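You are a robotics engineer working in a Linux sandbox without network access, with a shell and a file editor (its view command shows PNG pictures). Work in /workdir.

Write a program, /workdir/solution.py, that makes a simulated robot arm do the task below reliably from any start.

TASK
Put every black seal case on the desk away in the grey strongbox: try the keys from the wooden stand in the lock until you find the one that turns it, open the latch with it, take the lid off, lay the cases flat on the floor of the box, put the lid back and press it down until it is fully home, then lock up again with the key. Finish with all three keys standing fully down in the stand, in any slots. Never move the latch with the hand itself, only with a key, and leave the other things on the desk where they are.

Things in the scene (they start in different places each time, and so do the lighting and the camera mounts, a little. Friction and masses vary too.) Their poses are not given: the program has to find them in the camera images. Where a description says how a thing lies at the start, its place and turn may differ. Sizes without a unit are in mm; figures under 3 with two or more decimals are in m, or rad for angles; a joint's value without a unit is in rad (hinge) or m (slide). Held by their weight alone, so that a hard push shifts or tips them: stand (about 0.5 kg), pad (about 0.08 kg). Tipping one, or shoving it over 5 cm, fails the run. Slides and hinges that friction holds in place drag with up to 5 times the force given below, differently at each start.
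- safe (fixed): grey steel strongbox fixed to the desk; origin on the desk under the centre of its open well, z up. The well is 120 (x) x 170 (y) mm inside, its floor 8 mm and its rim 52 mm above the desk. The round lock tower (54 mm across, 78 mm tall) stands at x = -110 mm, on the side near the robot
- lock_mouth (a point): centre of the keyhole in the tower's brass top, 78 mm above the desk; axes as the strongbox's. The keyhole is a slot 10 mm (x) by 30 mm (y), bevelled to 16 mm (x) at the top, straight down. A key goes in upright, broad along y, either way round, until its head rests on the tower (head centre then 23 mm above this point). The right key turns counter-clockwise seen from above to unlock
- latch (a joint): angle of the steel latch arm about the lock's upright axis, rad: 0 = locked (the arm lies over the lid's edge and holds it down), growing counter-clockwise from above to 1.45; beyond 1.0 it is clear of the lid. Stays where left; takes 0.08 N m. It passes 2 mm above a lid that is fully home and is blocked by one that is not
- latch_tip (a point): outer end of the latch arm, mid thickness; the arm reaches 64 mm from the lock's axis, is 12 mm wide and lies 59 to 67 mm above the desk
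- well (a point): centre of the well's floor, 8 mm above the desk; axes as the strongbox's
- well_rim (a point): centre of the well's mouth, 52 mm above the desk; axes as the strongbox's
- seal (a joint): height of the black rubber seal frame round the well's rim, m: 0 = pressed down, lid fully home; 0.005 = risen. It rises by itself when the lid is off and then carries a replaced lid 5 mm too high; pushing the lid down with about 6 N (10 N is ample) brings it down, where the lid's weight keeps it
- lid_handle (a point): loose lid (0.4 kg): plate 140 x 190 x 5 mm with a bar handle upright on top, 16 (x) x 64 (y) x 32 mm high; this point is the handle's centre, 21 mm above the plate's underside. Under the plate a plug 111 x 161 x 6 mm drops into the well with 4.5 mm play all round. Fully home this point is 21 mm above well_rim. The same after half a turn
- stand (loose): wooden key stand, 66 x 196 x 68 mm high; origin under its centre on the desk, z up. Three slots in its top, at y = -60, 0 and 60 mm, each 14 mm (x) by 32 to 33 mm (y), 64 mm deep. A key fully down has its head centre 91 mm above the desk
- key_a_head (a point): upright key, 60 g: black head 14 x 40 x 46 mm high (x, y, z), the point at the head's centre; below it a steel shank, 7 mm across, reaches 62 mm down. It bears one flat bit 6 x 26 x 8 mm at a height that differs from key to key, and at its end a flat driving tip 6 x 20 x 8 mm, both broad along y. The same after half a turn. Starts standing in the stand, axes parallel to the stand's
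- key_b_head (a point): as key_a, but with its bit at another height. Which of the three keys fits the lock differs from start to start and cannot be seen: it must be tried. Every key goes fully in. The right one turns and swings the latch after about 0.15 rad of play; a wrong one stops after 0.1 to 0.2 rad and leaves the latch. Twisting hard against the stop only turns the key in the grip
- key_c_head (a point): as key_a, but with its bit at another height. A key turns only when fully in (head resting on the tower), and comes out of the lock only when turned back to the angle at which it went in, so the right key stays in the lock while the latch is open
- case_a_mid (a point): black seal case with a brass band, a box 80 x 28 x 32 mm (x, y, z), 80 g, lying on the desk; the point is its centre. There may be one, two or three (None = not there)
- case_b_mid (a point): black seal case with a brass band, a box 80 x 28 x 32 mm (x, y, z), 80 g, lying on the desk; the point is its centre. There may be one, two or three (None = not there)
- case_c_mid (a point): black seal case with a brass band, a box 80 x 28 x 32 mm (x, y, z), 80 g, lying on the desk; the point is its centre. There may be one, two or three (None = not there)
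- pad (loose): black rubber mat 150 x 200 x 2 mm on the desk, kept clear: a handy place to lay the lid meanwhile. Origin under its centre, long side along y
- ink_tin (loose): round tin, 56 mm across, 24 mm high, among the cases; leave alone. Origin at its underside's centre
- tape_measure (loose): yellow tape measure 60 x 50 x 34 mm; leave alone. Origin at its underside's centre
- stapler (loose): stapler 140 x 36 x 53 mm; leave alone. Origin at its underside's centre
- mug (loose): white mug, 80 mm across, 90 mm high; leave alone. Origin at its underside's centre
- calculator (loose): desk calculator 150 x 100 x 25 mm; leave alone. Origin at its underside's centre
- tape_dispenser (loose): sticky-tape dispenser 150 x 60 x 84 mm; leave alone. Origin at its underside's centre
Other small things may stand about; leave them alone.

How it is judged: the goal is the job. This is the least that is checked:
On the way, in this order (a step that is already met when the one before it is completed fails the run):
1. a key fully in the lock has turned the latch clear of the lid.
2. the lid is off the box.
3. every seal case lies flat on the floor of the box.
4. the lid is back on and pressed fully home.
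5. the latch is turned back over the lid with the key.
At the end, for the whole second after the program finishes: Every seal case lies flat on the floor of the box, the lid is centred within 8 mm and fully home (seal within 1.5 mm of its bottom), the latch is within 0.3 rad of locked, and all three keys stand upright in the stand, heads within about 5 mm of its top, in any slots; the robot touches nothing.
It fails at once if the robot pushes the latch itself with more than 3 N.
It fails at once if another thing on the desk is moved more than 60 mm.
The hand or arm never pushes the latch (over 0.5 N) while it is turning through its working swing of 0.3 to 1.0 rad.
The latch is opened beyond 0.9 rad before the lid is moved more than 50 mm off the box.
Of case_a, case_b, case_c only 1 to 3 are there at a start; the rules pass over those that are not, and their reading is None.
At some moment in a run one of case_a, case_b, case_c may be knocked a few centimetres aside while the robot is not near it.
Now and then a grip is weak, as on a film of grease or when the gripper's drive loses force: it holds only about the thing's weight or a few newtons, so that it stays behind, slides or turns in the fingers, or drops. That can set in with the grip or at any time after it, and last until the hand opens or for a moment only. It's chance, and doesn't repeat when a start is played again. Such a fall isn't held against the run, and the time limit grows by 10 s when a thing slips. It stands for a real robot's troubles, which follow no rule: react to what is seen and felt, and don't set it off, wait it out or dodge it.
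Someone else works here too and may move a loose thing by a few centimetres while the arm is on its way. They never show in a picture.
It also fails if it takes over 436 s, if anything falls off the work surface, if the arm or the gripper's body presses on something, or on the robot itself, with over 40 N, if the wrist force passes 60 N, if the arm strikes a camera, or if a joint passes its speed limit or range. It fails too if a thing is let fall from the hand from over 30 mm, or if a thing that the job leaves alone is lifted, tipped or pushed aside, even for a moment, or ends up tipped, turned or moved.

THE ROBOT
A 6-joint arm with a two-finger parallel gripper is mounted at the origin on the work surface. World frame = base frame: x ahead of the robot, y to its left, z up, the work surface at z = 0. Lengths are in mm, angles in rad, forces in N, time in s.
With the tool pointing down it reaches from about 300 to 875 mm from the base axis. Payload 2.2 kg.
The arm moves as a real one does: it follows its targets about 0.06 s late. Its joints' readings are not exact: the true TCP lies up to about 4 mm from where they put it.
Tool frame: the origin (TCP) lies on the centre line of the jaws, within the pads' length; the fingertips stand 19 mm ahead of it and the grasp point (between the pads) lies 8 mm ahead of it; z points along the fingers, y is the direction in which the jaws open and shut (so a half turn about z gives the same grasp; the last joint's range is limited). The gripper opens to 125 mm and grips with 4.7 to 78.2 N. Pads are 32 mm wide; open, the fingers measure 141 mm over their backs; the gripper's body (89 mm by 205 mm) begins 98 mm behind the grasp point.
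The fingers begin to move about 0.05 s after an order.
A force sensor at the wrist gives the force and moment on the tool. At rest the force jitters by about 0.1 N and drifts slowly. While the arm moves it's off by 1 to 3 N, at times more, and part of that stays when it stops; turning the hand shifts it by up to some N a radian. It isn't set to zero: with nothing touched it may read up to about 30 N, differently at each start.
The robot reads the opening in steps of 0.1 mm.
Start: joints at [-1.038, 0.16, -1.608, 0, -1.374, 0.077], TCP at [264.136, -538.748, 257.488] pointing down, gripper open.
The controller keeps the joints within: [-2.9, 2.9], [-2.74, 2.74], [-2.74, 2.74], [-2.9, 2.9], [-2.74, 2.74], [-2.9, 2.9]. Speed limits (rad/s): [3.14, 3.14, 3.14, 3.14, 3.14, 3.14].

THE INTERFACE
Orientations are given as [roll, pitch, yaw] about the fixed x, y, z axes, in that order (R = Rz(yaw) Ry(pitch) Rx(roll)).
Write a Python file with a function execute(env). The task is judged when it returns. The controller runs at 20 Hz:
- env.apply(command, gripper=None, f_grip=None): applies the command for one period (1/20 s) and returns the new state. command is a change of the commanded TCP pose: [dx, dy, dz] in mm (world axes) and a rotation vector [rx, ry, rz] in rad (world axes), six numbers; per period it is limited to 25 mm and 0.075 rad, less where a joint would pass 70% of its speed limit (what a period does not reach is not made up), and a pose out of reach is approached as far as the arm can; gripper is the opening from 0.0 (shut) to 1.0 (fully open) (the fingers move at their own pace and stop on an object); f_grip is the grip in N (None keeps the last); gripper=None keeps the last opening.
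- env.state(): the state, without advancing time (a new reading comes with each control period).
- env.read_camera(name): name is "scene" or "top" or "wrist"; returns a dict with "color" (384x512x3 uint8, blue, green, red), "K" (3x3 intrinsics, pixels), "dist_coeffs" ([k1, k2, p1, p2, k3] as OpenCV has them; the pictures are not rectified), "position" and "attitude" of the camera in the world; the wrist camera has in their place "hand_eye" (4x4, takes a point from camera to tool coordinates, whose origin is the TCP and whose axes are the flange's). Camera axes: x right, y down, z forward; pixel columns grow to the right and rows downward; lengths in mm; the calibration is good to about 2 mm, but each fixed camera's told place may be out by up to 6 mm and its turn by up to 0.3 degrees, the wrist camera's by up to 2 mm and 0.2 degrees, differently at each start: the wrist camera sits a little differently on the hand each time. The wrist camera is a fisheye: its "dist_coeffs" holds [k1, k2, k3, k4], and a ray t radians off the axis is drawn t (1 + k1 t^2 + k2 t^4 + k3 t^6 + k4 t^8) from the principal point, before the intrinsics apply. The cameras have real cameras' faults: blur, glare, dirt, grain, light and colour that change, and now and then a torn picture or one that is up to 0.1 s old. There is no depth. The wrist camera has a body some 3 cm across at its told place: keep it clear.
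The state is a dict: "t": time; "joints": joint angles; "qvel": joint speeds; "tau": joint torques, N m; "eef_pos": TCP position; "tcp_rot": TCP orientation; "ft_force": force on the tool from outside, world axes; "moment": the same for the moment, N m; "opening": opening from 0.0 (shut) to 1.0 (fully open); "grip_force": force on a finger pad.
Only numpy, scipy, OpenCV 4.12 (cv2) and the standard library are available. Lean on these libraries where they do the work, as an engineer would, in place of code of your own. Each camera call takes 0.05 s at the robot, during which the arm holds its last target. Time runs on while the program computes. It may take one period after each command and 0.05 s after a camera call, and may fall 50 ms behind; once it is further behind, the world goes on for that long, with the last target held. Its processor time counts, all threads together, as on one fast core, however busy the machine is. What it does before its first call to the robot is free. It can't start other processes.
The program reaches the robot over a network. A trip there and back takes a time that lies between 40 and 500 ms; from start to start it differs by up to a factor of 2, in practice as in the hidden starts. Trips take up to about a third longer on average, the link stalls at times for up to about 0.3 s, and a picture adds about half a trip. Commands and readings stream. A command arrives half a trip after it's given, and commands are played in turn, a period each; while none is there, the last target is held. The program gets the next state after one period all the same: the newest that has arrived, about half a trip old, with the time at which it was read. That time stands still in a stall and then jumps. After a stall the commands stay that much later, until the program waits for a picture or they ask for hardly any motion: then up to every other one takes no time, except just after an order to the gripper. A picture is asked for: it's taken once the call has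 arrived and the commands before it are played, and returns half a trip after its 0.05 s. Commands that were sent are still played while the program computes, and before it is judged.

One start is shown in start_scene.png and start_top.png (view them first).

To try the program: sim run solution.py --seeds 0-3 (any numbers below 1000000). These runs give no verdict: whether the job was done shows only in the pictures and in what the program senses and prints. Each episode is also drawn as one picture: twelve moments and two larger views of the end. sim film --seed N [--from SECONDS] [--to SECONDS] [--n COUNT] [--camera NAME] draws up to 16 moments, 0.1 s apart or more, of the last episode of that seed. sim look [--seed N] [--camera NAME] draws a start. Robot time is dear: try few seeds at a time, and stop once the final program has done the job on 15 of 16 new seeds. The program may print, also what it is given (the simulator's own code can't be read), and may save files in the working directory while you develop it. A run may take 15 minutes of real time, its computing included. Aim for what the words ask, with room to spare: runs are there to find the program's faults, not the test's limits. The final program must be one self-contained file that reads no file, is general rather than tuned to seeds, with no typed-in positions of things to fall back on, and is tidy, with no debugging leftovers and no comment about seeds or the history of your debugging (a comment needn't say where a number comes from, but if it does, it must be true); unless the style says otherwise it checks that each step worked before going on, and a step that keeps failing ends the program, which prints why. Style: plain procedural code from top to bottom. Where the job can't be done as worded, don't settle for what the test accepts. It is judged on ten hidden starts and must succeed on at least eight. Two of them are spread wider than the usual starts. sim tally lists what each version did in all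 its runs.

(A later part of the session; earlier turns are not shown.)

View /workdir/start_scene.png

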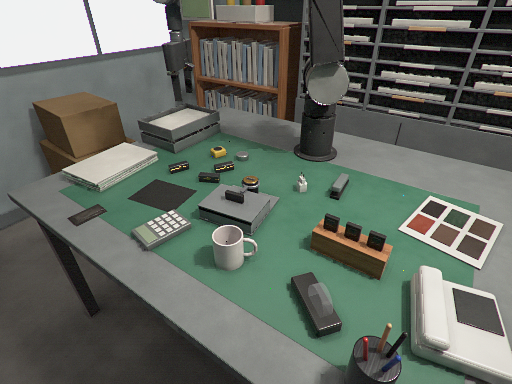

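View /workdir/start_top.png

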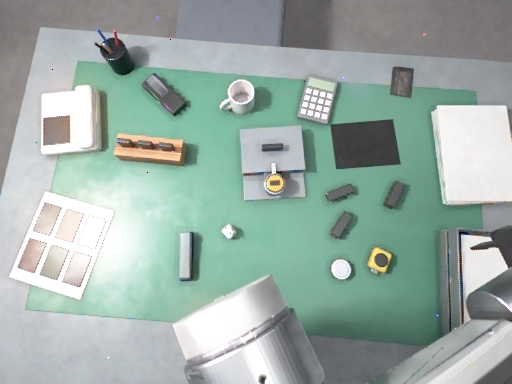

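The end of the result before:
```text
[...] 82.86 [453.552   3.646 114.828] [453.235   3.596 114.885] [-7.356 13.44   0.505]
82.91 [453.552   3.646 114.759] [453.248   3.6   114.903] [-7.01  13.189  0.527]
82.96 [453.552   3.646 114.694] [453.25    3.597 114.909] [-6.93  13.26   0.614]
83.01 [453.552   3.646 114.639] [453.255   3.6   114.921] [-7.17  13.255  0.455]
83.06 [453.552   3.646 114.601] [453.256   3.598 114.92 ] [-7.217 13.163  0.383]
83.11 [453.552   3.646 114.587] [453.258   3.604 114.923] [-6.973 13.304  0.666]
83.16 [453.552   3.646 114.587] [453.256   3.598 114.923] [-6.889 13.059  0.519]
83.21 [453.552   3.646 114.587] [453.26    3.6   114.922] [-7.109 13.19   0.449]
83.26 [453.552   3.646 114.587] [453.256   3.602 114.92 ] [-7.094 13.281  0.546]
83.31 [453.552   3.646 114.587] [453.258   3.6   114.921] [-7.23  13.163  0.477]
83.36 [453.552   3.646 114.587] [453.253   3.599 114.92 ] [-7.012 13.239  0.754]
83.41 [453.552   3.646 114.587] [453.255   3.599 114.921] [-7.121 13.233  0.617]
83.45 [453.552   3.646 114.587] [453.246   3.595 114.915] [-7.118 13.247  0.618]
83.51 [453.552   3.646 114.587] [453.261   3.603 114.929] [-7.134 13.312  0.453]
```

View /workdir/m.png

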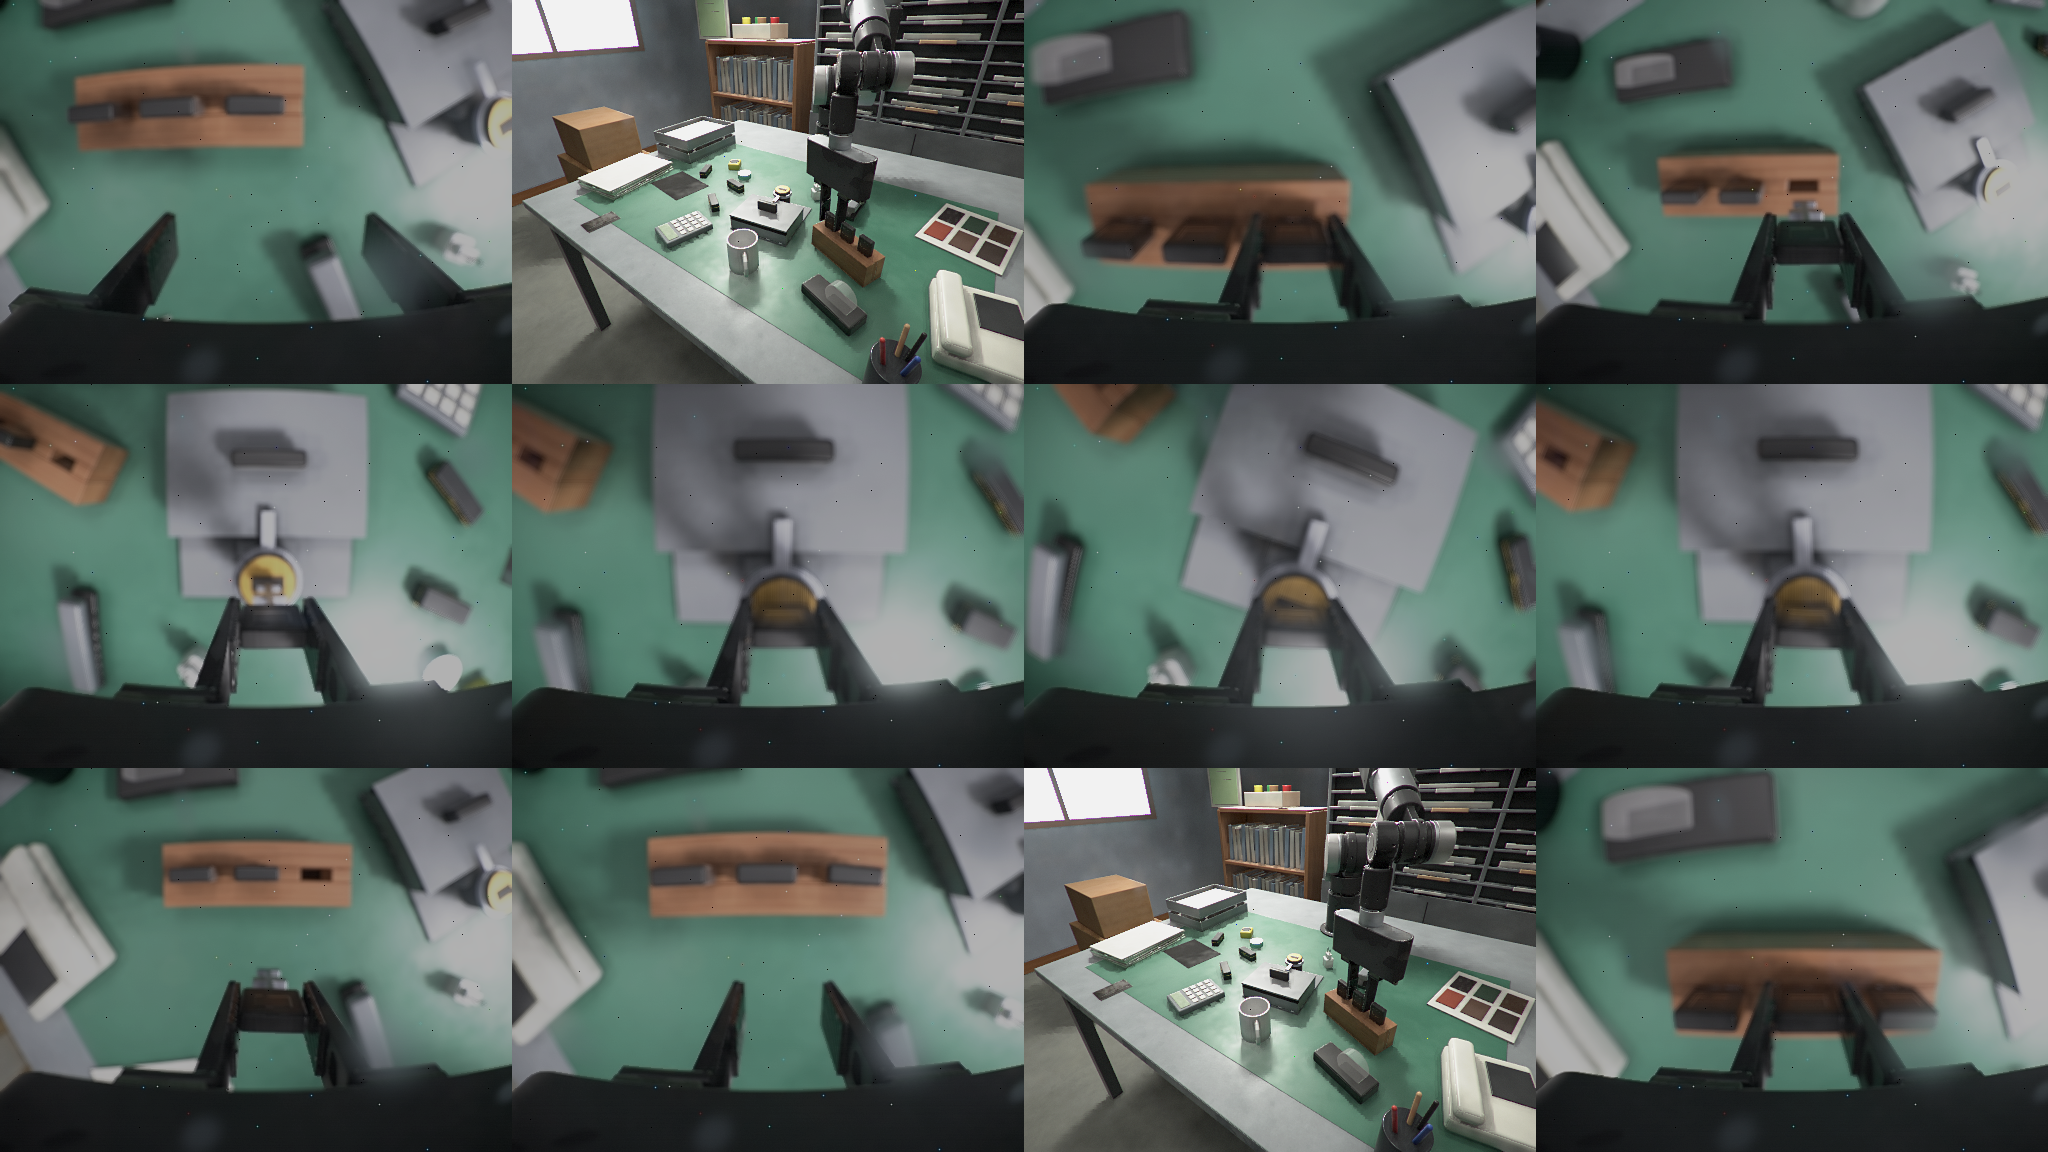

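```bash
cd /workdir; cat > solution.py <<'E'
"""Put the seal cases away in the strongbox.

The top camera gives the rough layout.  Each thing is then measured with the wrist camera from straight
above, in colour ratios that shadows hardly change, and every contact is felt with the force sensor.
Poses are (x, y, yaw) in the base frame; lengths are in mm, angles in rad, forces in N.
"""
from types import SimpleNamespace

import cv2
import numpy as np
from scipy.optimize import least_squares
from scipy.spatial.transform import Rotation

cv2.setNumThreads(1)

PERIOD = 0.05
JAW_SPAN = 125.0
FINGERTIP = 19.0            # fingertips ahead of the TCP
LEAD = 5.0                  # a feeling move never commands further than this beyond the measured TCP
TRAVEL_Z = 170.0            # TCP height for looking, and for travel with anything but a key
KEY_TRAVEL_Z = 235.0
WORK_CENTRE, WORK_RADIUS = np.array([520.0, 0.0]), 520.0    # the part of the desk that is searched

STAND_TOP, TOWER_TOP, LID_TOP, HANDLE_TOP, WELL_FLOOR = 68.0, 78.0, 57.0, 89.0, 8.0
LOCK_X = -110.0
SLOTS_Y = (-60.0, 0.0, 60.0)
HEAD_HEIGHT, HEAD_WIDTH, SHANK = 46.0, 40.0, 62.0
KEY_HOLD = 33.0             # TCP above the underside of a held key's head
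HANDLE_HOLD = 6.0           # TCP below the top of the held lid handle
CASE_HOLD = 29.0            # TCP above the underside of a held case
PLACES_Y = (50.0, -50.0, 0.0)
OPEN_TURN = 1.55            # turn of the key that leaves the latch well clear of the lid
STOP_TORQUE = 0.75          # more than the latch drags, N m
HALF_TURN = np.arange(-np.pi / 2, np.pi / 2, 0.1)
SMALL_TURN = np.arange(-0.4, 0.41, 0.05)


class Failed(Exception):
    """A step cannot be done."""


class Slipped(Exception):
    """The thing in the hand is no longer held as it was gripped."""


def say(rob, text):
    print(f"{rob.state['t']:6.1f} s  {text}")


# ---------------------------------------------------------------- geometry

def rot2(angle):
    return np.array([[np.cos(angle), -np.sin(angle)], [np.sin(angle), np.cos(angle)]])


def offset(pose, x, y, turn=0.0):
    """The pose that lies at (x, y, turn) in the frame of another."""
    return np.r_[pose[:2] + rot2(pose[2]) @ [x, y], pose[2] + turn]


def local(pose, point):
    return rot2(-pose[2]) @ (point[:2] - pose[:2])


def distance(a, b):
    return np.linalg.norm(np.subtract(a[:2], b[:2]))


def nearest_half_turn(yaw, to):
    return to + (yaw - to + np.pi / 2) % np.pi - np.pi / 2


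def hand_rotation(yaw, tilt):
    return Rotation.from_euler("xyz", [np.pi, tilt, yaw])


# ---------------------------------------------------------------- motion

def step(rob, target=None, **grip):
    """One control period towards target = (x, y, z, yaw, tilt); watches the thing in the hand."""
    target = rob.cmd if target is None else np.array(target, float)
    turn = hand_rotation(*target[3:]) * hand_rotation(*rob.cmd[3:]).inv()
    rob.state = rob.env.apply(np.r_[target[:3] - rob.cmd[:3], turn.as_rotvec()], **grip)
    rob.cmd = target
    if rob.held is not None and abs(opening(rob) - rob.held) > 1.5:
        rob.held = None
        raise Slipped


def opening(rob):
    return rob.state["opening"] * JAW_SPAN


def hold(rob, periods):
    """Stand still; returns the mean force."""
    forces = []
    for _ in range(periods):
        step(rob)
        forces.append(rob.state["ft_force"])
    return np.mean(forces, axis=0)


def settle(rob):
    """Wait until the readings show that the commands sent are played and the arm is at rest."""
    until = rob.state["t"] + rob.lag
    for _ in range(60):
        step(rob)
        if rob.state["t"] >= until and np.abs(rob.state["qvel"]).max() < 0.015:
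            return


def move(rob, xy=None, z=None, yaw=None, tilt=None, speed=380.0):
    """Smooth straight move; what is not given stays as it is."""
    start, goal = rob.cmd.copy(), rob.cmd.copy()
    for index, value in ((slice(0, 2), xy if xy is None else xy[:2]), (2, z), (3, yaw), (4, tilt)):
        if value is not None:
            goal[index] = value
    length, angle = np.linalg.norm(goal[:3] - start[:3]), np.linalg.norm(goal[3:] - start[3:])
    time = max(1.57 * length / speed, 1.57 * angle / 1.3, np.sqrt(5 * length / 1200), np.sqrt(5 * angle / 6))
    count = int(np.ceil(time / PERIOD))
    for k in range(1, count + 1):
        step(rob, start + (goal - start) * (1 - np.cos(np.pi * k / count)) / 2)


def travel(rob, xy, yaw, z=TRAVEL_Z):
    """Up first if the hand is low, then across."""
    if rob.cmd[2] < z - 15:
        move(rob, z=z)
    move(rob, xy, z, yaw, 0.0)


def feel(rob, z, limit=6.0, speed=25.0, zero=None):
    """Move straight up or down to z; stops and returns True when more than `limit` resists."""
    if zero is None:
        settle(rob)
        zero = hold(rob, 2)
    way = np.sign(z - rob.cmd[2])
    for _ in range(400):
        if -way * (rob.state["ft_force"][2] - zero[2]) > limit:
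            step(rob, np.r_[rob.cmd[:2], rob.state["eef_pos"][2], rob.cmd[3:]])
            return True
        if way * (z - rob.state["eef_pos"][2]) < 0.7:
            return False
        room = LEAD - way * (rob.cmd[2] - rob.state["eef_pos"][2])
        advance = max(0.0, min(speed * PERIOD, room, way * (z - rob.cmd[2])))
        step(rob, rob.cmd + [0, 0, way * advance, 0, 0])
    return True


def set_jaws(rob, width, wait=True):
    rob.held = None
    step(rob, gripper=width / JAW_SPAN, f_grip=30.0)
    for _ in range(50 if wait else 0):
        if abs(opening(rob) - width) < 1.5:
            return
        step(rob)


def grip(rob, least, most, force=35.0):
    """Close the jaws; True if they stop at the width expected."""
    step(rob, gripper=0.0, f_grip=force)
    until, widths = rob.state["t"] + rob.lag + 0.15, []
    for _ in range(60):
        step(rob)
        widths.append((rob.state["t"], opening(rob)))
        recent = [width for t, width in widths if t > rob.state["t"] - 0.22]
        if rob.state["t"] > until and np.ptp(recent) < 0.15 and (rob.state["grip_force"] > 1 or opening(rob) < 1):
            break
    rob.held = opening(rob) if least < opening(rob) < most else None
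    return rob.held is not None


def start(env):
    """Measure the link's delay and tie the commanded pose to the measured one."""
    rob = SimpleNamespace(env=env, state=env.state(), held=None, lag=0.5, cmd=np.zeros(5), eye_error=np.zeros(2))
    began = rob.state["t"]
    for _ in range(30):
        step(rob, rob.cmd + [0, 0, 0.7, 0, 0])
        if rob.state["qvel"] @ rob.state["qvel"] > 0.02 ** 2:
            break
    rob.lag = np.clip(rob.state["t"] - began + 0.05, 0.25, 0.7)
    hold(rob, 24)
    rob.cmd = np.r_[rob.state["eef_pos"], rob.state["tcp_rot"][2], 0.0]
    rob.home = rob.cmd.copy()
    return rob


# ---------------------------------------------------------------- pictures

def take_view(rob, name, count=2):
    """Mean of a few pictures, with the camera's pose in the base frame."""
    settle(rob)
    shots = [rob.env.read_camera(name) for _ in range(count)]
    step(rob)
    shot = shots[0]
    view = SimpleNamespace(K=np.array(shot["K"]), dist=np.array(shot["dist_coeffs"]), fisheye=name == "wrist")
    if view.fisheye:
        view.image = np.mean([cv2.medianBlur(s["color"], 3) for s in shots], axis=0).astype(np.float32)
        tool, eye = Rotation.from_euler("xyz", rob.state["tcp_rot"]).as_matrix(), np.array(shot["hand_eye"])
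        view.pos = rob.state["eef_pos"] + tool @ eye[:3, 3] - np.r_[rot2(rob.cmd[3]) @ rob.eye_error, 0]
        view.rot = tool @ eye[:3, :3]
    else:
        view.image = np.mean([s["color"] for s in shots], axis=0).astype(np.float32)
        view.pos, view.rot = np.array(shot["position"]), Rotation.from_euler("xyz", shot["attitude"]).as_matrix()
    return view


def look_down(rob, pose, z=TRAVEL_Z):
    """A view with the wrist camera straight above a pose, and the hand turned to its yaw."""
    travel(rob, offset(pose, -rob.eye[0], rob.eye[1]), pose[2], z)
    return take_view(rob, "wrist")


def project(view, xy, z):
    """Pixels (float32, shaped like xy) of the points at xy and height z."""
    points = np.dstack([xy.reshape(1, -1, 2), np.broadcast_to(z, xy.shape[:-1]).reshape(1, -1)])
    points = (points - view.pos) @ view.rot
    points[..., 2] = np.maximum(points[..., 2], 1.0)
    model = cv2.fisheye if view.fisheye else cv2
    pixels = model.projectPoints(points, np.zeros(3), np.zeros(3), view.K, view.dist)[0]
    return pixels.reshape(xy.shape).astype(np.float32)


def sample(image, pixels):
    return cv2.remap(image, pixels, None, cv2.INTER_LINEAR, borderMode=cv2.BORDER_REPLICATE)


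def plan(view, centre, z, radius, res):
    """The picture laid flat on the plane at height z: rows run along x, columns along y."""
    size = 2 * int(radius / res) + 1
    axis = (np.arange(size // 8 + 2) * 8 - size // 2) * res
    coarse = project(view, np.dstack(np.meshgrid(axis, axis, indexing="ij")) + centre[:2], z)
    return sample(view.image, cv2.warpAffine(coarse, np.float32([[8, 0, 0], [0, 8, 0]]), (size, size)))


def log_bgr(image):
    return np.moveaxis(np.log(image + 8.0), -1, 0)


def redness(image):
    """Low on the green mat, middling on grey and black, high on wood."""
    _, g, r = log_bgr(image)
    return r - g


def warmth(image):
    """High on brass and wood."""
    b, _, r = log_bgr(image)
    return r - b


def coolness(image):
    return -warmth(image)


def blackness(image):
    """High on what is dark and not green."""
    _, g, r = log_bgr(image)
    return r - 2 * g


def shade_and_hue(image):
    b, g, r = log_bgr(image)
    return np.dstack([0.6 * g, r - g, r - b])


def box_outline(length, width):
    """Points on a rectangle's sides with their outward normals: rows of (x, y, nx, ny)."""
    rows = []
    for side in (-1, 1):
        rows += [(side * length / 2, y, side, 0) for y in np.linspace(3 - width / 2, width / 2 - 3, int(width / 3))]
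        rows += [(x, side * width / 2, 0, side) for x in np.linspace(3 - length / 2, length / 2 - 3, int(length / 3))]
    return np.array(rows)


def disc_outline(diameter):
    angles = np.arange(0, 2 * np.pi, 0.12)
    normals = np.c_[np.cos(angles), np.sin(angles)]
    return np.c_[normals * diameter / 2, normals]


def model(feature, shapes, half, res, outline=None, depth=0.0):
    """How a thing looks from above.

    shapes are painted in turn on a template of the given half size: (x, y, length, width, value), a disc if
    width is None.  outline is the edge of its top, across which the feature falls; depth is its height.
    """
    size = [2 * int(h / res) + 1 for h in half]
    X, Y = np.meshgrid(*[(np.arange(4 * n) - (4 * n - 1) / 2) * res / 4 for n in size], indexing="ij")
    fine = np.zeros(X.shape + (np.size(shapes[0][4]),), np.float32)
    for x, y, length, width, value in shapes:
        if width is None:
            fine[np.hypot(X - x, Y - y) < length / 2] = value
        else:
            fine[(abs(X - x) < length / 2) & (abs(Y - y) < width / 2)] = value
    template = cv2.GaussianBlur(cv2.resize(fine, size[::-1], interpolation=cv2.INTER_AREA), (0, 0), 0.8)
    return SimpleNamespace(feature=feature, template=template, res=res, outline=outline, depth=depth)


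LID_EDGE = box_outline(140, 190)
FAR_STAND = model(redness, [(0, 0, 72, 204, 1)], (56, 122), 4)
FAR_PAD = model(blackness, [(0, 0, 150, 200, 1)], (90, 115), 4)
FAR_CASE = model(blackness, [(0, 0, 83, 33, 1)], (60, 33), 3)
FAR_SAFE = model(shade_and_hue, [(-35, 0, 220, 180, (0, 1, 0.5)), (0, 0, 140, 190, (0.15, 1, 0.5)),
                                 (0, 0, 20, 64, (-0.6, 1, 0.6)), (LOCK_X, 0, 50, None, (0.2, 1.5, 1.8)),
                                 (LOCK_X, 0, 14, 28, (-0.3, 1.3, 1))], (160, 110), 4)
STAND = model(redness, [(0, 0, 66, 196, 1)], (45, 110), 2, box_outline(66, 196), STAND_TOP)
PAD = model(redness, [(0, 0, 150, 200, 1)], (85, 110), 3, box_outline(150, 200))
CASE = model(redness, [(0, 0, 80, 28, 1)], (52, 26), 2, box_outline(80, 28), 32)
CASE_IN_WELL = model(blackness, [(0, 0, 80, 28, 1)], (48, 22), 2, box_outline(80, 28), 32)
LID_ON_SAFE = model(redness, [(-30, 0, 200, 190, 1)], (85, 110), 3, LID_EDGE[LID_EDGE[:, 2] > -0.5])
LID = model(blackness, [(0, 0, 140, 190, -1), (0, 0, 16, 64, 0)], (74, 99), 2, LID_EDGE * [1, 1, -1, -1])
BRASS = model(warmth, [(0, 0, 52, None, 1), (0, 0, 16, 30, 0)], (34, 34), 1.5, disc_outline(52))
KEY_HEAD = model(coolness, [(0, 0, 14, 40, 1)], (14, 24), 1, box_outline(14, 40))


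def search(view, thing, centre, z, radius, yaws, count=1):
    """The best matches of a model within radius of centre, as (pose, correlation)."""
    rows, columns = thing.template.shape[:2]
    flat = thing.feature(plan(view, centre, z, radius + max(rows, columns) * thing.res / 2 + 8, thing.res))
    size = flat.shape[0]
    best, best_yaw = np.full((size, size), -1.0), np.zeros((size, size))
    for yaw in yaws:
        turn = cv2.getRotationMatrix2D((size // 2, size // 2), -np.degrees(yaw), 1)
        turned = cv2.warpAffine(flat, turn, (size, size), borderMode=cv2.BORDER_REPLICATE)
        score = np.pad(cv2.matchTemplate(turned, thing.template, cv2.TM_CCOEFF_NORMED),
                       [(rows // 2,) * 2, (columns // 2,) * 2])
        score = cv2.warpAffine(score, turn, (size, size), flags=cv2.INTER_LINEAR | cv2.WARP_INVERSE_MAP)
        best_yaw[score > best] = yaw
        best = np.maximum(best, score)
    X, Y = (np.indices((size, size)) - size // 2) * thing.res
    best[np.hypot(X, Y) > radius] = -1
    matches = []
    for _ in range(count):
        at = np.unravel_index(best.argmax(), best.shape)
        matches.append((np.array([centre[0] + X[at], centre[1] + Y[at], best_yaw[at]]), best[at]))
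        best[np.hypot(X - X[at], Y - Y[at]) < 34] = -1
    return matches


def fit(view, thing, pose, z):
    """Fit a model's outline to the edges near it; returns the pose and the share of the outline that agrees."""
    pose = np.array(pose, float)
    feature = cv2.GaussianBlur(thing.feature(view.image), (0, 0), 1.0)
    for reach in (6, 3):
        points, normals = thing.outline[:, :2] @ rot2(pose[2]).T, thing.outline[:, 2:] @ rot2(pose[2]).T
        side_seen = np.sum(normals * (view.pos[:2] - pose[:2] - points), axis=1) > 0
        along = np.arange(-reach - 1, reach + 1.01, 0.25)
        xy = pose[:2] + points[:, None] + along[:, None] * normals[:, None]
        profile = sample(feature, project(view, xy, (z - thing.depth * side_seen)[:, None]))
        fall, along = profile[:, :-8] - profile[:, 8:], along[4:-4]
        peak = fall.max(axis=1)
        weight = np.maximum(fall - 0.7 * peak[:, None], 0) * (abs(along - along[fall.argmax(axis=1), None]) < 2)
        edge = (weight @ along) / (weight.sum(axis=1) + 1e-9)
        clear = peak > max(0.3 * np.median(peak), 0.008)
        # Unknowns: shift in x and y, turn (as mm at 50 mm), and a swelling of the whole outline.
        lever = (points[:, 0] * normals[:, 1] - points[:, 1] * normals[:, 0]) / 50
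        A = np.c_[normals, lever, np.ones(len(points))]
        change = least_squares(lambda c: np.r_[(A @ c - edge)[clear], 0.1 * c], np.zeros(4),
                               loss="cauchy", f_scale=0.6).x
        pose += change[:3] / [1, 1, 50]
    return pose, np.mean(clear & (abs(A @ change - edge) < 1.2))


def find(view, thing, guess, z, radius, turns=SMALL_TURN, least=0.65):
    """The pose of a thing near a guess, or None."""
    (pose, score), = search(view, thing, guess, z, radius, guess[2] + turns)
    pose, share = fit(view, thing, pose, z)
    debug("find", pose, score, share)
    return pose if score > least and share > 0.5 else None


def locate(rob, thing, guess, z, radius, turns=SMALL_TURN, least=0.65, height=TRAVEL_Z):
    """Look at a thing until it is seen from about straight above; None if it is not there."""
    misses = 0
    while misses < 4:
        pose = find(look_down(rob, guess, height), thing, guess, z, radius, turns, least)
        if pose is not None and distance(pose, guess) < 25:
            return pose
        guess = guess if pose is None else pose
        misses += 2 if pose is None else 1
    return None


def still_there(rob, thing, pose, z):
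    """A last glance from where the hand is, in case the thing was moved after it was measured."""
    seen, share = fit(take_view(rob, "wrist", 1), thing, pose, z)
    debug("still", seen - pose, share)
    return share > 0.35 and distance(seen, pose) < 4


def blank(view, pose, length, width, height):
    """Paint a known box out of a view, in the colour that surrounds it."""
    corners = np.array([offset(pose, x * length / 2, y * width / 2)[:2] for x in (-1, 0, 1) for y in (-1, 0, 1)])
    hull = cv2.convexHull(np.r_[project(view, corners, 0.0), project(view, corners, height)])
    mask = cv2.fillConvexPoly(np.zeros(view.image.shape[:2], np.uint8), np.rint(hull).astype(np.int32), 1)
    ring = cv2.dilate(mask, np.ones((15, 15), np.uint8)) > mask
    if ring.any():
        view.image[mask > 0] = np.median(view.image[ring], axis=0)


def blank_fixtures(view, desk):
    blank(view, desk.pad, 160, 210, 2)
    blank(view, offset(desk.safe, 0, 0), 150, 200, LID_TOP)
    blank(view, offset(desk.safe, -105, 0), 90, 190, 8)
    blank(view, offset(desk.safe, LOCK_X, 0), 60, 60, 125)
    blank(view, desk.stand, 80, 210, 115)


def debug(*a): print("      ", *[np.round(x, 2) if not isinstance(x, str) else x for x in a])


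# ---------------------------------------------------------------- the layout

def survey(rob):
    """Rough poses of the strongbox, the stand and the pad, from the top camera."""
    rob.eye = np.array(rob.env.read_camera("wrist")["hand_eye"])[:2, 3]
    for _ in range(3):
        view = take_view(rob, "top", 3)
        (safe, a), = search(view, FAR_SAFE, WORK_CENTRE, 65, 330, HALF_TURN)
        (stand, b), = search(view, FAR_STAND, WORK_CENTRE, 50, WORK_RADIUS, HALF_TURN)
        (pad, c), = search(view, FAR_PAD, WORK_CENTRE, 2, WORK_RADIUS, HALF_TURN)
        debug("survey", safe, a, stand, b, pad, c)
        if a > 0.45 and b > 0.7 and c > 0.7:
            desk = SimpleNamespace(safe=safe, stand=stand, pad=pad, stowed=[], not_cases=[])
            desk.hints = case_hints(view, desk, WORK_CENTRE, WORK_RADIUS)
            return desk
    raise Failed("the top camera does not show the strongbox, the stand and the pad")


def case_hints(view, desk, centre, radius):
    """Places in a view that may hold a case, the likeliest first."""
    blank_fixtures(view, desk)
    matches = search(view, FAR_CASE, centre, 22, radius, HALF_TURN, 8)
    debug("hints", *[np.r_[p[:2], s] for p, s in matches[:6]])
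    return [pose for pose, score in matches if score > 0.76 and 320 < np.hypot(*pose[:2]) < 850
            and all(distance(pose, other) > 40 for other in desk.not_cases)]


def measure_safe(rob, desk):
    """Measure the strongbox.  Two views of the lock, half a turn apart, also show the wrist camera's offset."""
    lid = locate(rob, LID_ON_SAFE, desk.safe, LID_TOP, 60)
    if lid is None:
        raise Failed("the wrist camera does not show the strongbox")
    lock, seen = offset(lid, LOCK_X, 0), []
    for turn in (-np.pi / 2, np.pi / 2):
        brass = None
        for _ in range(3):
            if brass is None:
                brass = find(look_down(rob, offset(lock, 0, 0, turn)), BRASS, lock, TOWER_TOP, 15, np.zeros(1), 0.5)
        if brass is None:
            raise Failed("the wrist camera does not show the lock")
        seen.append(brass[:2])
    rob.eye_error = rot2(-lid[2] - np.pi / 2) @ (seen[1] - seen[0]) / 2
    desk.lock = np.r_[np.mean(seen, axis=0), lid[2]]
    desk.safe = offset(desk.lock, -LOCK_X, 0)
    debug("eye", rob.eye_error, lid - desk.safe)


def measure_stand(rob, desk, height=TRAVEL_Z):
    stand = locate(rob, STAND, desk.stand, STAND_TOP, 70, height=height)
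    if stand is None:
        raise Failed("the wrist camera does not show the key stand")
    desk.stand = stand


# ---------------------------------------------------------------- keys

def grip_key(rob, key, seat):
    """Grip, across its width, the head of a key that stands on a seat of the given height."""
    move(rob, z=seat + HEAD_HEIGHT + FINGERTIP + 5)
    if not feel(rob, seat + KEY_HOLD) and grip(rob, HEAD_WIDTH - 1.5, HEAD_WIDTH + 1.2):
        return True
    let_go(rob, HEAD_WIDTH + 9)
    return False


def let_go(rob, width):
    set_jaws(rob, width)
    move(rob, z=max(TRAVEL_Z, rob.cmd[2]))


def take_key_from_stand(rob, desk, slot):
    set_jaws(rob, HEAD_WIDTH + 9, wait=False)
    for _ in range(4):
        guess = offset(desk.stand, 0, SLOTS_Y[slot])
        view = look_down(rob, guess)
        stand = find(view, STAND, desk.stand, STAND_TOP, 70)
        if stand is None:
            continue
        moved, desk.stand = distance(stand, desk.stand), stand
        key = find(view, KEY_HEAD, offset(stand, 0, SLOTS_Y[slot]), STAND_TOP + HEAD_HEIGHT, 8)
        if key is None or moved > 10:
            continue
        move(rob, key, STAND_TOP + HEAD_HEIGHT + FINGERTIP + 15, key[2])
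        if still_there(rob, STAND, stand, STAND_TOP) and grip_key(rob, key, STAND_TOP):
            move(rob, z=KEY_TRAVEL_Z, speed=150)
            return
    raise Failed(f"cannot grip the key in slot {slot + 1}")


def insert_key(rob, hole, seat):
    """Lower the held key into a hole until its head rests on the seat; wriggles past an edge that catches."""
    seated, clear = seat + KEY_HOLD, seat + KEY_HOLD + SHANK + 8
    move(rob, hole, clear, hole[2], speed=150)
    settle(rob)
    zero = hold(rob, 2)
    for x, y in ((0, 0), (0, 1.5), (0, -1.5), (2.5, 0), (-2.5, 0), (0, 3), (0, -3), (5, 0), (-5, 0)):
        move(rob, offset(hole, x, y))
        feel(rob, seated - 8, 7.0, zero=zero)
        height = rob.cmd[2] - seated
        debug("insert", x, y, height, rob.state["ft_force"] - zero, rob.state["moment"])
        if height < 3:
            return True
        move(rob, z=rob.cmd[2] + 3)
        settle(rob)
    return False


def turn_key(rob, yaw, rate=0.5):
    """Turn the held key towards a yaw; returns False if it meets a stop on the way."""
    settle(rob)
    way = np.sign(yaw - rob.cmd[3])
    history = []
    for _ in range(300):
        angle, torque = rob.state["tcp_rot"][2], -way * rob.state["moment"][2]
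        history.append((angle, torque))
        # The sensor's zero wanders as the hand turns, so only a rise within the last stretch counts.
        rise = torque - min(t for a, t in history if way * (angle - a) < 0.3)
        if rise > STOP_TORQUE:
            debug("stop", angle, rise)
            move(rob, yaw=angle - way * 0.08)
            return False
        if way * (yaw - angle) < 0.025:
            return True
        room = 0.12 - way * (rob.cmd[3] - angle)
        step(rob, rob.cmd + [0, 0, 0, way * max(0.0, min(rate * PERIOD, room, way * (yaw - rob.cmd[3]))), 0])
    return False


def pull_key(rob, desk):
    """Turn the key back to the angle at which it went in and draw it out of the lock."""
    seated = rob.cmd[2]
    for turn in (0.0, -0.08, 0.08, -0.16, 0.16):
        move(rob, z=seated, yaw=desk.lock[2] + turn)
        if not feel(rob, seated + 14, 8.0):
            move(rob, z=KEY_TRAVEL_Z, speed=120)
            return
    raise Failed("the key does not come out of the lock")


def return_key(rob, desk, slot):
    for _ in range(3):
        hole = offset(desk.stand, 0, SLOTS_Y[slot])
        view = look_down(rob, hole, KEY_TRAVEL_Z)
        stand = find(view, STAND, desk.stand, STAND_TOP, 70)
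        if stand is None:
            continue
        desk.stand, hole = stand, offset(stand, 0, SLOTS_Y[slot])
        move(rob, hole, yaw=hole[2])
        if insert_key(rob, hole, STAND_TOP):
            let_go(rob, HEAD_WIDTH + 9)
            return
        move(rob, z=KEY_TRAVEL_Z, speed=120)
    raise Failed("cannot put the key back in the stand")


def unlock(rob, desk):
    """Try the keys; the right one is left in the lock with the latch open.  Returns its slot."""
    measure_stand(rob, desk)
    for slot in range(3):
        take_key_from_stand(rob, desk, slot)
        travel(rob, desk.lock, desk.lock[2], KEY_TRAVEL_Z)
        if not insert_key(rob, desk.lock, TOWER_TOP):
            raise Failed("the key does not go into the lock")
        turn_key(rob, desk.lock[2] + OPEN_TURN)
        if rob.cmd[3] - desk.lock[2] > 1.25:
            settle(rob)
            desk.key = np.r_[desk.lock[:2], rob.cmd[3]]
            let_go(rob, HEAD_WIDTH + 16)
            take_view(rob, "wrist", 1)
            return slot
        say(rob, f"the key from slot {slot + 1} does not fit")
        pull_key(rob, desk)
        return_key(rob, desk, slot)
    raise Failed("no key turns the lock")


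def lock_up(rob, desk, slot):
    set_jaws(rob, HEAD_WIDTH + 16, wait=False)
    key = locate(rob, KEY_HEAD, desk.key, TOWER_TOP + HEAD_HEIGHT, 8, least=0.4)
    key = desk.key if key is None else key
    move(rob, key, yaw=key[2])
    if not grip_key(rob, key, TOWER_TOP):
        raise Failed("cannot grip the key in the lock")
    move(rob, desk.lock)
    turn_key(rob, desk.lock[2] - 0.22)
    if rob.cmd[3] - desk.lock[2] > 0.15:
        raise Failed("the latch is blocked")
    pull_key(rob, desk)
    take_view(rob, "wrist", 1)
    return_key(rob, desk, slot)


# ---------------------------------------------------------------- the lid

def press_handle(rob, lid, force):
    """Press on the lid's handle with the shut fingers; returns the TCP height at which it stands."""
    set_jaws(rob, 0.0, wait=False)
    travel(rob, lid, lid[2] - np.pi / 2)
    move(rob, z=HANDLE_TOP + FINGERTIP + 16)
    if not feel(rob, HANDLE_TOP + FINGERTIP - 10, force, 12.0):
        raise Failed("the lid's handle is not where it was seen")
    height = rob.cmd[2]
    debug("press", height)
    move(rob, z=height + 10)
    return height


def lift_lid(rob, lid, handle_top):
    set_jaws(rob, 44.0)
    move(rob, lid, handle_top + FINGERTIP + 5, lid[2] - np.pi / 2)
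    if feel(rob, handle_top - HANDLE_HOLD) or not grip(rob, 14, 18, 45.0):
        raise Failed("cannot grip the lid")
    if feel(rob, rob.cmd[2] + 12, 16.0):
        raise Failed("the lid is held down")
    move(rob, z=TRAVEL_Z + 5, speed=150)


def lower_lid(rob, pose, handle_top):
    move(rob, pose, yaw=pose[2] - np.pi / 2, speed=280)
    move(rob, z=handle_top - HANDLE_HOLD + 18, speed=150)
    feel(rob, handle_top - HANDLE_HOLD - 8, 12.0)
    debug("lid down", rob.cmd[2] - handle_top + HANDLE_HOLD)
    let_go(rob, 44.0)


def open_box(rob, desk):
    pad = locate(rob, PAD, desk.pad, 2, 70, height=TRAVEL_Z + 30)
    desk.pad = desk.pad if pad is None else pad
    desk.home_height = press_handle(rob, desk.safe, 10.0)
    lift_lid(rob, desk.safe, HANDLE_TOP)
    lower_lid(rob, desk.pad, 45.0)


def close_box(rob, desk):
    set_jaws(rob, JAW_SPAN, wait=False)
    lid = locate(rob, LID, desk.pad, 13, 70, least=0.4)
    if lid is None:
        raise Failed("the lid is not seen")
    travel(rob, lid, lid[2] - np.pi / 2)
    lift_lid(rob, lid, 45.0)
    lower_lid(rob, desk.safe, HANDLE_TOP)
    lid = locate(rob, LID_ON_SAFE, desk.safe, LID_TOP, 40)
    debug("lid", lid - desk.safe)
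    if press_handle(rob, lid, 12.0) - desk.home_height > 1.5:
        raise Failed("the lid is not home")


# ---------------------------------------------------------------- the cases

def stow_case(rob, desk, case):
    set_jaws(rob, 46.0, wait=False)
    move(rob, case, 110, case[2])
    move(rob, z=32 + FINGERTIP + 8)
    if not still_there(rob, CASE, case, 32):
        return
    if feel(rob, CASE_HOLD) or not grip(rob, 26, 35):
        let_go(rob, 46.0)
        return
    place = offset(desk.safe, 0, PLACES_Y[len(desk.stowed)])
    travel(rob, place, place[2])
    move(rob, z=WELL_FLOOR + CASE_HOLD + 50, speed=200)
    feel(rob, WELL_FLOOR + CASE_HOLD - 8, 5.0)
    debug("case down", rob.cmd[2] - WELL_FLOOR - CASE_HOLD)
    let_go(rob, 38.0)
    desk.stowed.append(place)


def stow_cases(rob, desk):
    for _ in range(10):
        if not desk.hints:
            travel(rob, rob.home, rob.home[3], rob.home[2])
            desk.hints = case_hints(take_view(rob, "top", 3), desk, WORK_CENTRE, WORK_RADIUS)
            if not desk.hints:
                look_down(rob, desk.safe)
                return
        hint = desk.hints.pop(0)
        hint[2] = nearest_half_turn(hint[2], desk.safe[2] - 0.3)
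        set_jaws(rob, JAW_SPAN, wait=False)
        case = locate(rob, CASE, hint, 32, 70, HALF_TURN)
        if case is None:
            desk.not_cases.append(hint)
            continue
        case[2] = nearest_half_turn(case[2], desk.safe[2] - 0.3)
        stow_case(rob, desk, case)
        say(rob, f"{len(desk.stowed)} stowed")


# ---------------------------------------------------------------- the job

def execute(env):
    rob = start(env)
    debug("lag", rob.lag, rob.cmd)
    try:
        desk = survey(rob)
        measure_safe(rob, desk)
        slot = unlock(rob, desk)
        say(rob, f"unlocked with the key from slot {slot + 1}")
        open_box(rob, desk)
        say(rob, "the lid is off")
        stow_cases(rob, desk)
        close_box(rob, desk)
        say(rob, "the lid is home")
        lock_up(rob, desk, slot)
        say(rob, "done")
    except Slipped:
        say(rob, "slipped")
        take_view(rob, "wrist", 1)
    except Failed as why:
        say(rob, f"stopped: {why}")
E
cat > harness.py <<'E'

# ======== development harness
import pickle as _pk, sys as _sys, traceback as _tb
_execute = execute
class _Env:
    def __init__(s, env): s.env=env; s.log=[]; s.pics=[]; s.views=[]
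    def state(s): return s.env.state()
    def apply(s, c, **k):
        c,k=_meddle(s,c,k)
        st=s.env.apply(c, **k); f=_sys._getframe(1); names=[]
        rob=f.f_locals.get('rob')
        while f is not None and f.f_code.co_name!='execute': names.append(f.f_code.co_name); f=f.f_back
        s.names=names; s.log.append((names[::-1], np.array(rob.cmd), k, st)); return st
    def read_camera(s, n): return s.env.read_camera(n)
def _meddle(s,c,k): return c,k
_tv = take_view
def take_view(rob, name, count=2):
    v=_tv(rob,name,count); d=dict(vars(v)); d['image']=v.image.round().astype(np.uint8)
    rob.env.views.append((rob.state['t'], rob.env.names[::-1], rob.cmd.copy(), rob.held, d)); return v
def execute(env):
    e=_Env(env)
    try: _execute(e)
    except Exception: print(_tb.format_exc())
    import random,os
    tag=os.urandom(4).hex(); print('TAG',tag)
    _pk.dump((e.log,e.views),open('d/r_%s.pkl'%tag,'wb'))
E
cat > go.sh <<'E'
#!/bin/bash
# usage: go.sh seeds [extra.py]
cd /workdir; cat solution.py harness.py $2 > dev.py; sim run dev.py --seeds $1 > o.txt
python3 - <<'P'
import re,os
t=open('/workdir/o.txt').read()
for b in re.split(r'(?m)^(?=seed \d+: )',t):
    m=re.match(r'seed (\d+):.*?TAG (\w+)',b,re.S)
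    if m and os.path.exists(f'd/r_{m[2]}.pkl'): os.rename(f'd/r_{m[2]}.pkl',f'd/r{m[1]}.pkl')
P
cat o.txt >> all_runs.txt
E
chmod +x go.sh; time ./go.sh 6,8; cat o.txt
```

```text
seed 6: ran (190.27 s, 0.63 s of it while the program computed)
  peaks (forces smoothed over 0.04 s; joint_speed as a share of its limit): {'wrist_N': 29.74, 'joint_speed': 0.61}; upsets: ['case_a knocked at 21.8 s']
  printed:
           lag 0.34 [ 264.15 -538.83  263.91   -1.11    0.  ]
           survey [ 5.6e+02 -4.0e+00 -7.0e-02] 0.71 [5.92e+02 2.52e+02 2.30e-01] 0.87 [ 5.92e+02 -3.84e+02 -2.70e-01] 0.93
           hints [ 454.   -162.      0.95] [ 409.   -312.      0.92] [ 31.   -63.     0.67] [7.12e+02 2.67e+02 6.60e-01] [6.97e+02 3.60e+02 6.60e-01] [ 70.   147.     0.65]
           find [ 5.6289e+02 -4.2900e+00 -6.0000e-02] 0.97 1.0
           find [ 4.5222e+02  2.7300e+00 -6.0000e-02] 0.94 1.0
           find [ 4.5439e+02  4.3300e+00 -6.0000e-02] 0.96 1.0
           eye [ 0.87 -1.03] [-0.19 -0.82  0.  ]
           find [5.9538e+02 2.4957e+02 2.1000e-01] 0.92 1.0
           find [5.9525e+02 2.4992e+02 2.1000e-01] 0.94 0.97
           find [6.0784e+02 1.9124e+02 2.1000e-01] 0.97 1.0
           still [-0.32  0.71 -0.  ] 0.65
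           insert 0 0 -0.66 [-3.46  0.5  13.13] [ 0.55  1.07 -0.47]
      48.6 s  unlocked with the key from slot 1
           find [ 5.8862e+02 -3.7684e+02 -2.3000e-01] 0.93 0.93
           press 108.77
           lid down 0.13
      72.7 s  the lid is off
           find [ 4.4712e+02 -1.5850e+02 -1.6000e-01] 0.94 0.87
           still [ 1.54  0.24 -0.01] 0.73
           case down -0.13
      91.6 s  1 stowed
           find [ 417.77 -251.28   -1.78] 0.95 0.63
           find [ 416.94 -251.73   -1.75] 0.93 0.79
           still [2.61 1.85 0.03] 0.74
           case down 0.06
     114.2 s  2 stowed
           hints [394.   12.    0.7] [ 34.   -66.     0.67] [7.12e+02 2.64e+02 6.60e-01] [6.97e+02 3.60e+02 6.60e-01] [ 70.   144.     0.66] [ 286.   -321.      0.62]
           find [ 5.8732e+02 -3.7520e+02 -2.3000e-01] 0.53 0.73
           lid down -0.62
           find [ 5.629e+02 -3.930e+00 -6.000e-02] 0.97 0.99
           lid [-0.18 -0.45  0.  ]
           press 108.74
     153.2 s  the lid is home
           find [454.7    3.72   1.44] 0.56 0.68
           find [5.9460e+02 2.4944e+02 2.1000e-01] 0.95 0.99
           insert 0 0 -0.15 [-4.08  0.22 16.43] [ 0.21  1.25 -0.44]
     188.6 s  done
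    TAG bcdc83e0
seed 8: ran (141.56 s, 0.44 s of it while the program computed)
  peaks (forces smoothed over 0.04 s; joint_speed as a share of its limit): {'wrist_N': 26.86, 'joint_speed': 0.6}; upsets: ['case_c knocked at 17.2 s', 'case_a was moved 16 mm at 74.1 s']
  printed:
           lag 0.3 [ 264.11 -538.69  262.52   -1.12    0.  ]
           survey [5.56e+02 4.40e+01 1.30e-01] 0.78 [ 5.68e+02  3.04e+02 -3.70e-01] 0.95 [ 5.36e+02 -4.08e+02 -1.70e-01] 0.95
           hints [ 574.   -246.      0.94] [ 415.   -378.      0.92] [ 442.   -189.      0.91] [  55.   -111.      0.81] [550.   162.     0.74] [ 82.   126.     0.73]
           find [5.5464e+02 4.7930e+01 1.4000e-01] 0.97 0.99
           find [4.4577e+02 3.1960e+01 1.4000e-01] 0.94 0.94
           find [4.4647e+02 3.2940e+01 1.4000e-01] 0.94 0.94
           eye [ 0.44 -0.42] [-0.37 -0.17  0.  ]
           find [ 5.6198e+02  3.0656e+02 -3.9000e-01] 0.93 1.0
           find [ 5.6243e+02  3.0641e+02 -3.9000e-01] 0.95 0.97
           find [ 5.3965e+02  2.5129e+02 -4.1000e-01] 0.96 1.0
           still [-1.15  0.7   0.  ] 0.88
           insert 0 0 -0.53 [-3.22 -0.04 19.11] [ 0.47  1.15 -0.02]
           stop 0.36 0.9
      35.6 s  the key from slot 1 does not fit
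           find [ 5.6186e+02  3.0577e+02 -3.9000e-01] 0.96 0.97
           insert 0 0 -0.46 [-4.85 -1.03 18.26] [-0.24  1.37 -0.03]
           find [ 5.6189e+02  3.0607e+02 -3.9000e-01] 0.95 1.0
           find [ 5.6201e+02  3.0611e+02 -3.9000e-01] 0.97 1.0
           still [-0.65  1.42  0.  ] 0.91
           insert 0 0 -0.7 [-3.78  0.24 20.89] [0.48 1.3  0.03]
      71.8 s  unlocked with the key from slot 2
           find [ 5.3319e+02 -4.0082e+02 -1.5000e-01] 0.93 0.98
           press 108.76
           lid down -0.19
      94.2 s  the lid is off
           find [ 568.24 -175.99    0.94] 0.97 0.83
           find [ 569.85 -173.84    0.94] 0.98 0.99
           still [0.57 0.88 0.01] 0.9
           case down -0.44
     113.5 s  1 stowed
           find [ 417.87 -364.91    0.45] 0.88 0.97
           still [-3.52 -1.54  0.  ] 0.64
           case down -0.39
     130.6 s  2 stowed
           find [ 435.04 -189.43    1.35] 0.97 0.94
           still [-0.18 -0.73 -0.02] 0.84
     139.1 s  slipped
    TAG e661a69a
seed 6 drawn, picture: /workdir/pics/film_35_6.png
seed 8 drawn, picture: /workdir/pics/film_35_8.png
2 run

real	2m52.534s
user	0m0.071s
sys	0m0.025s
```

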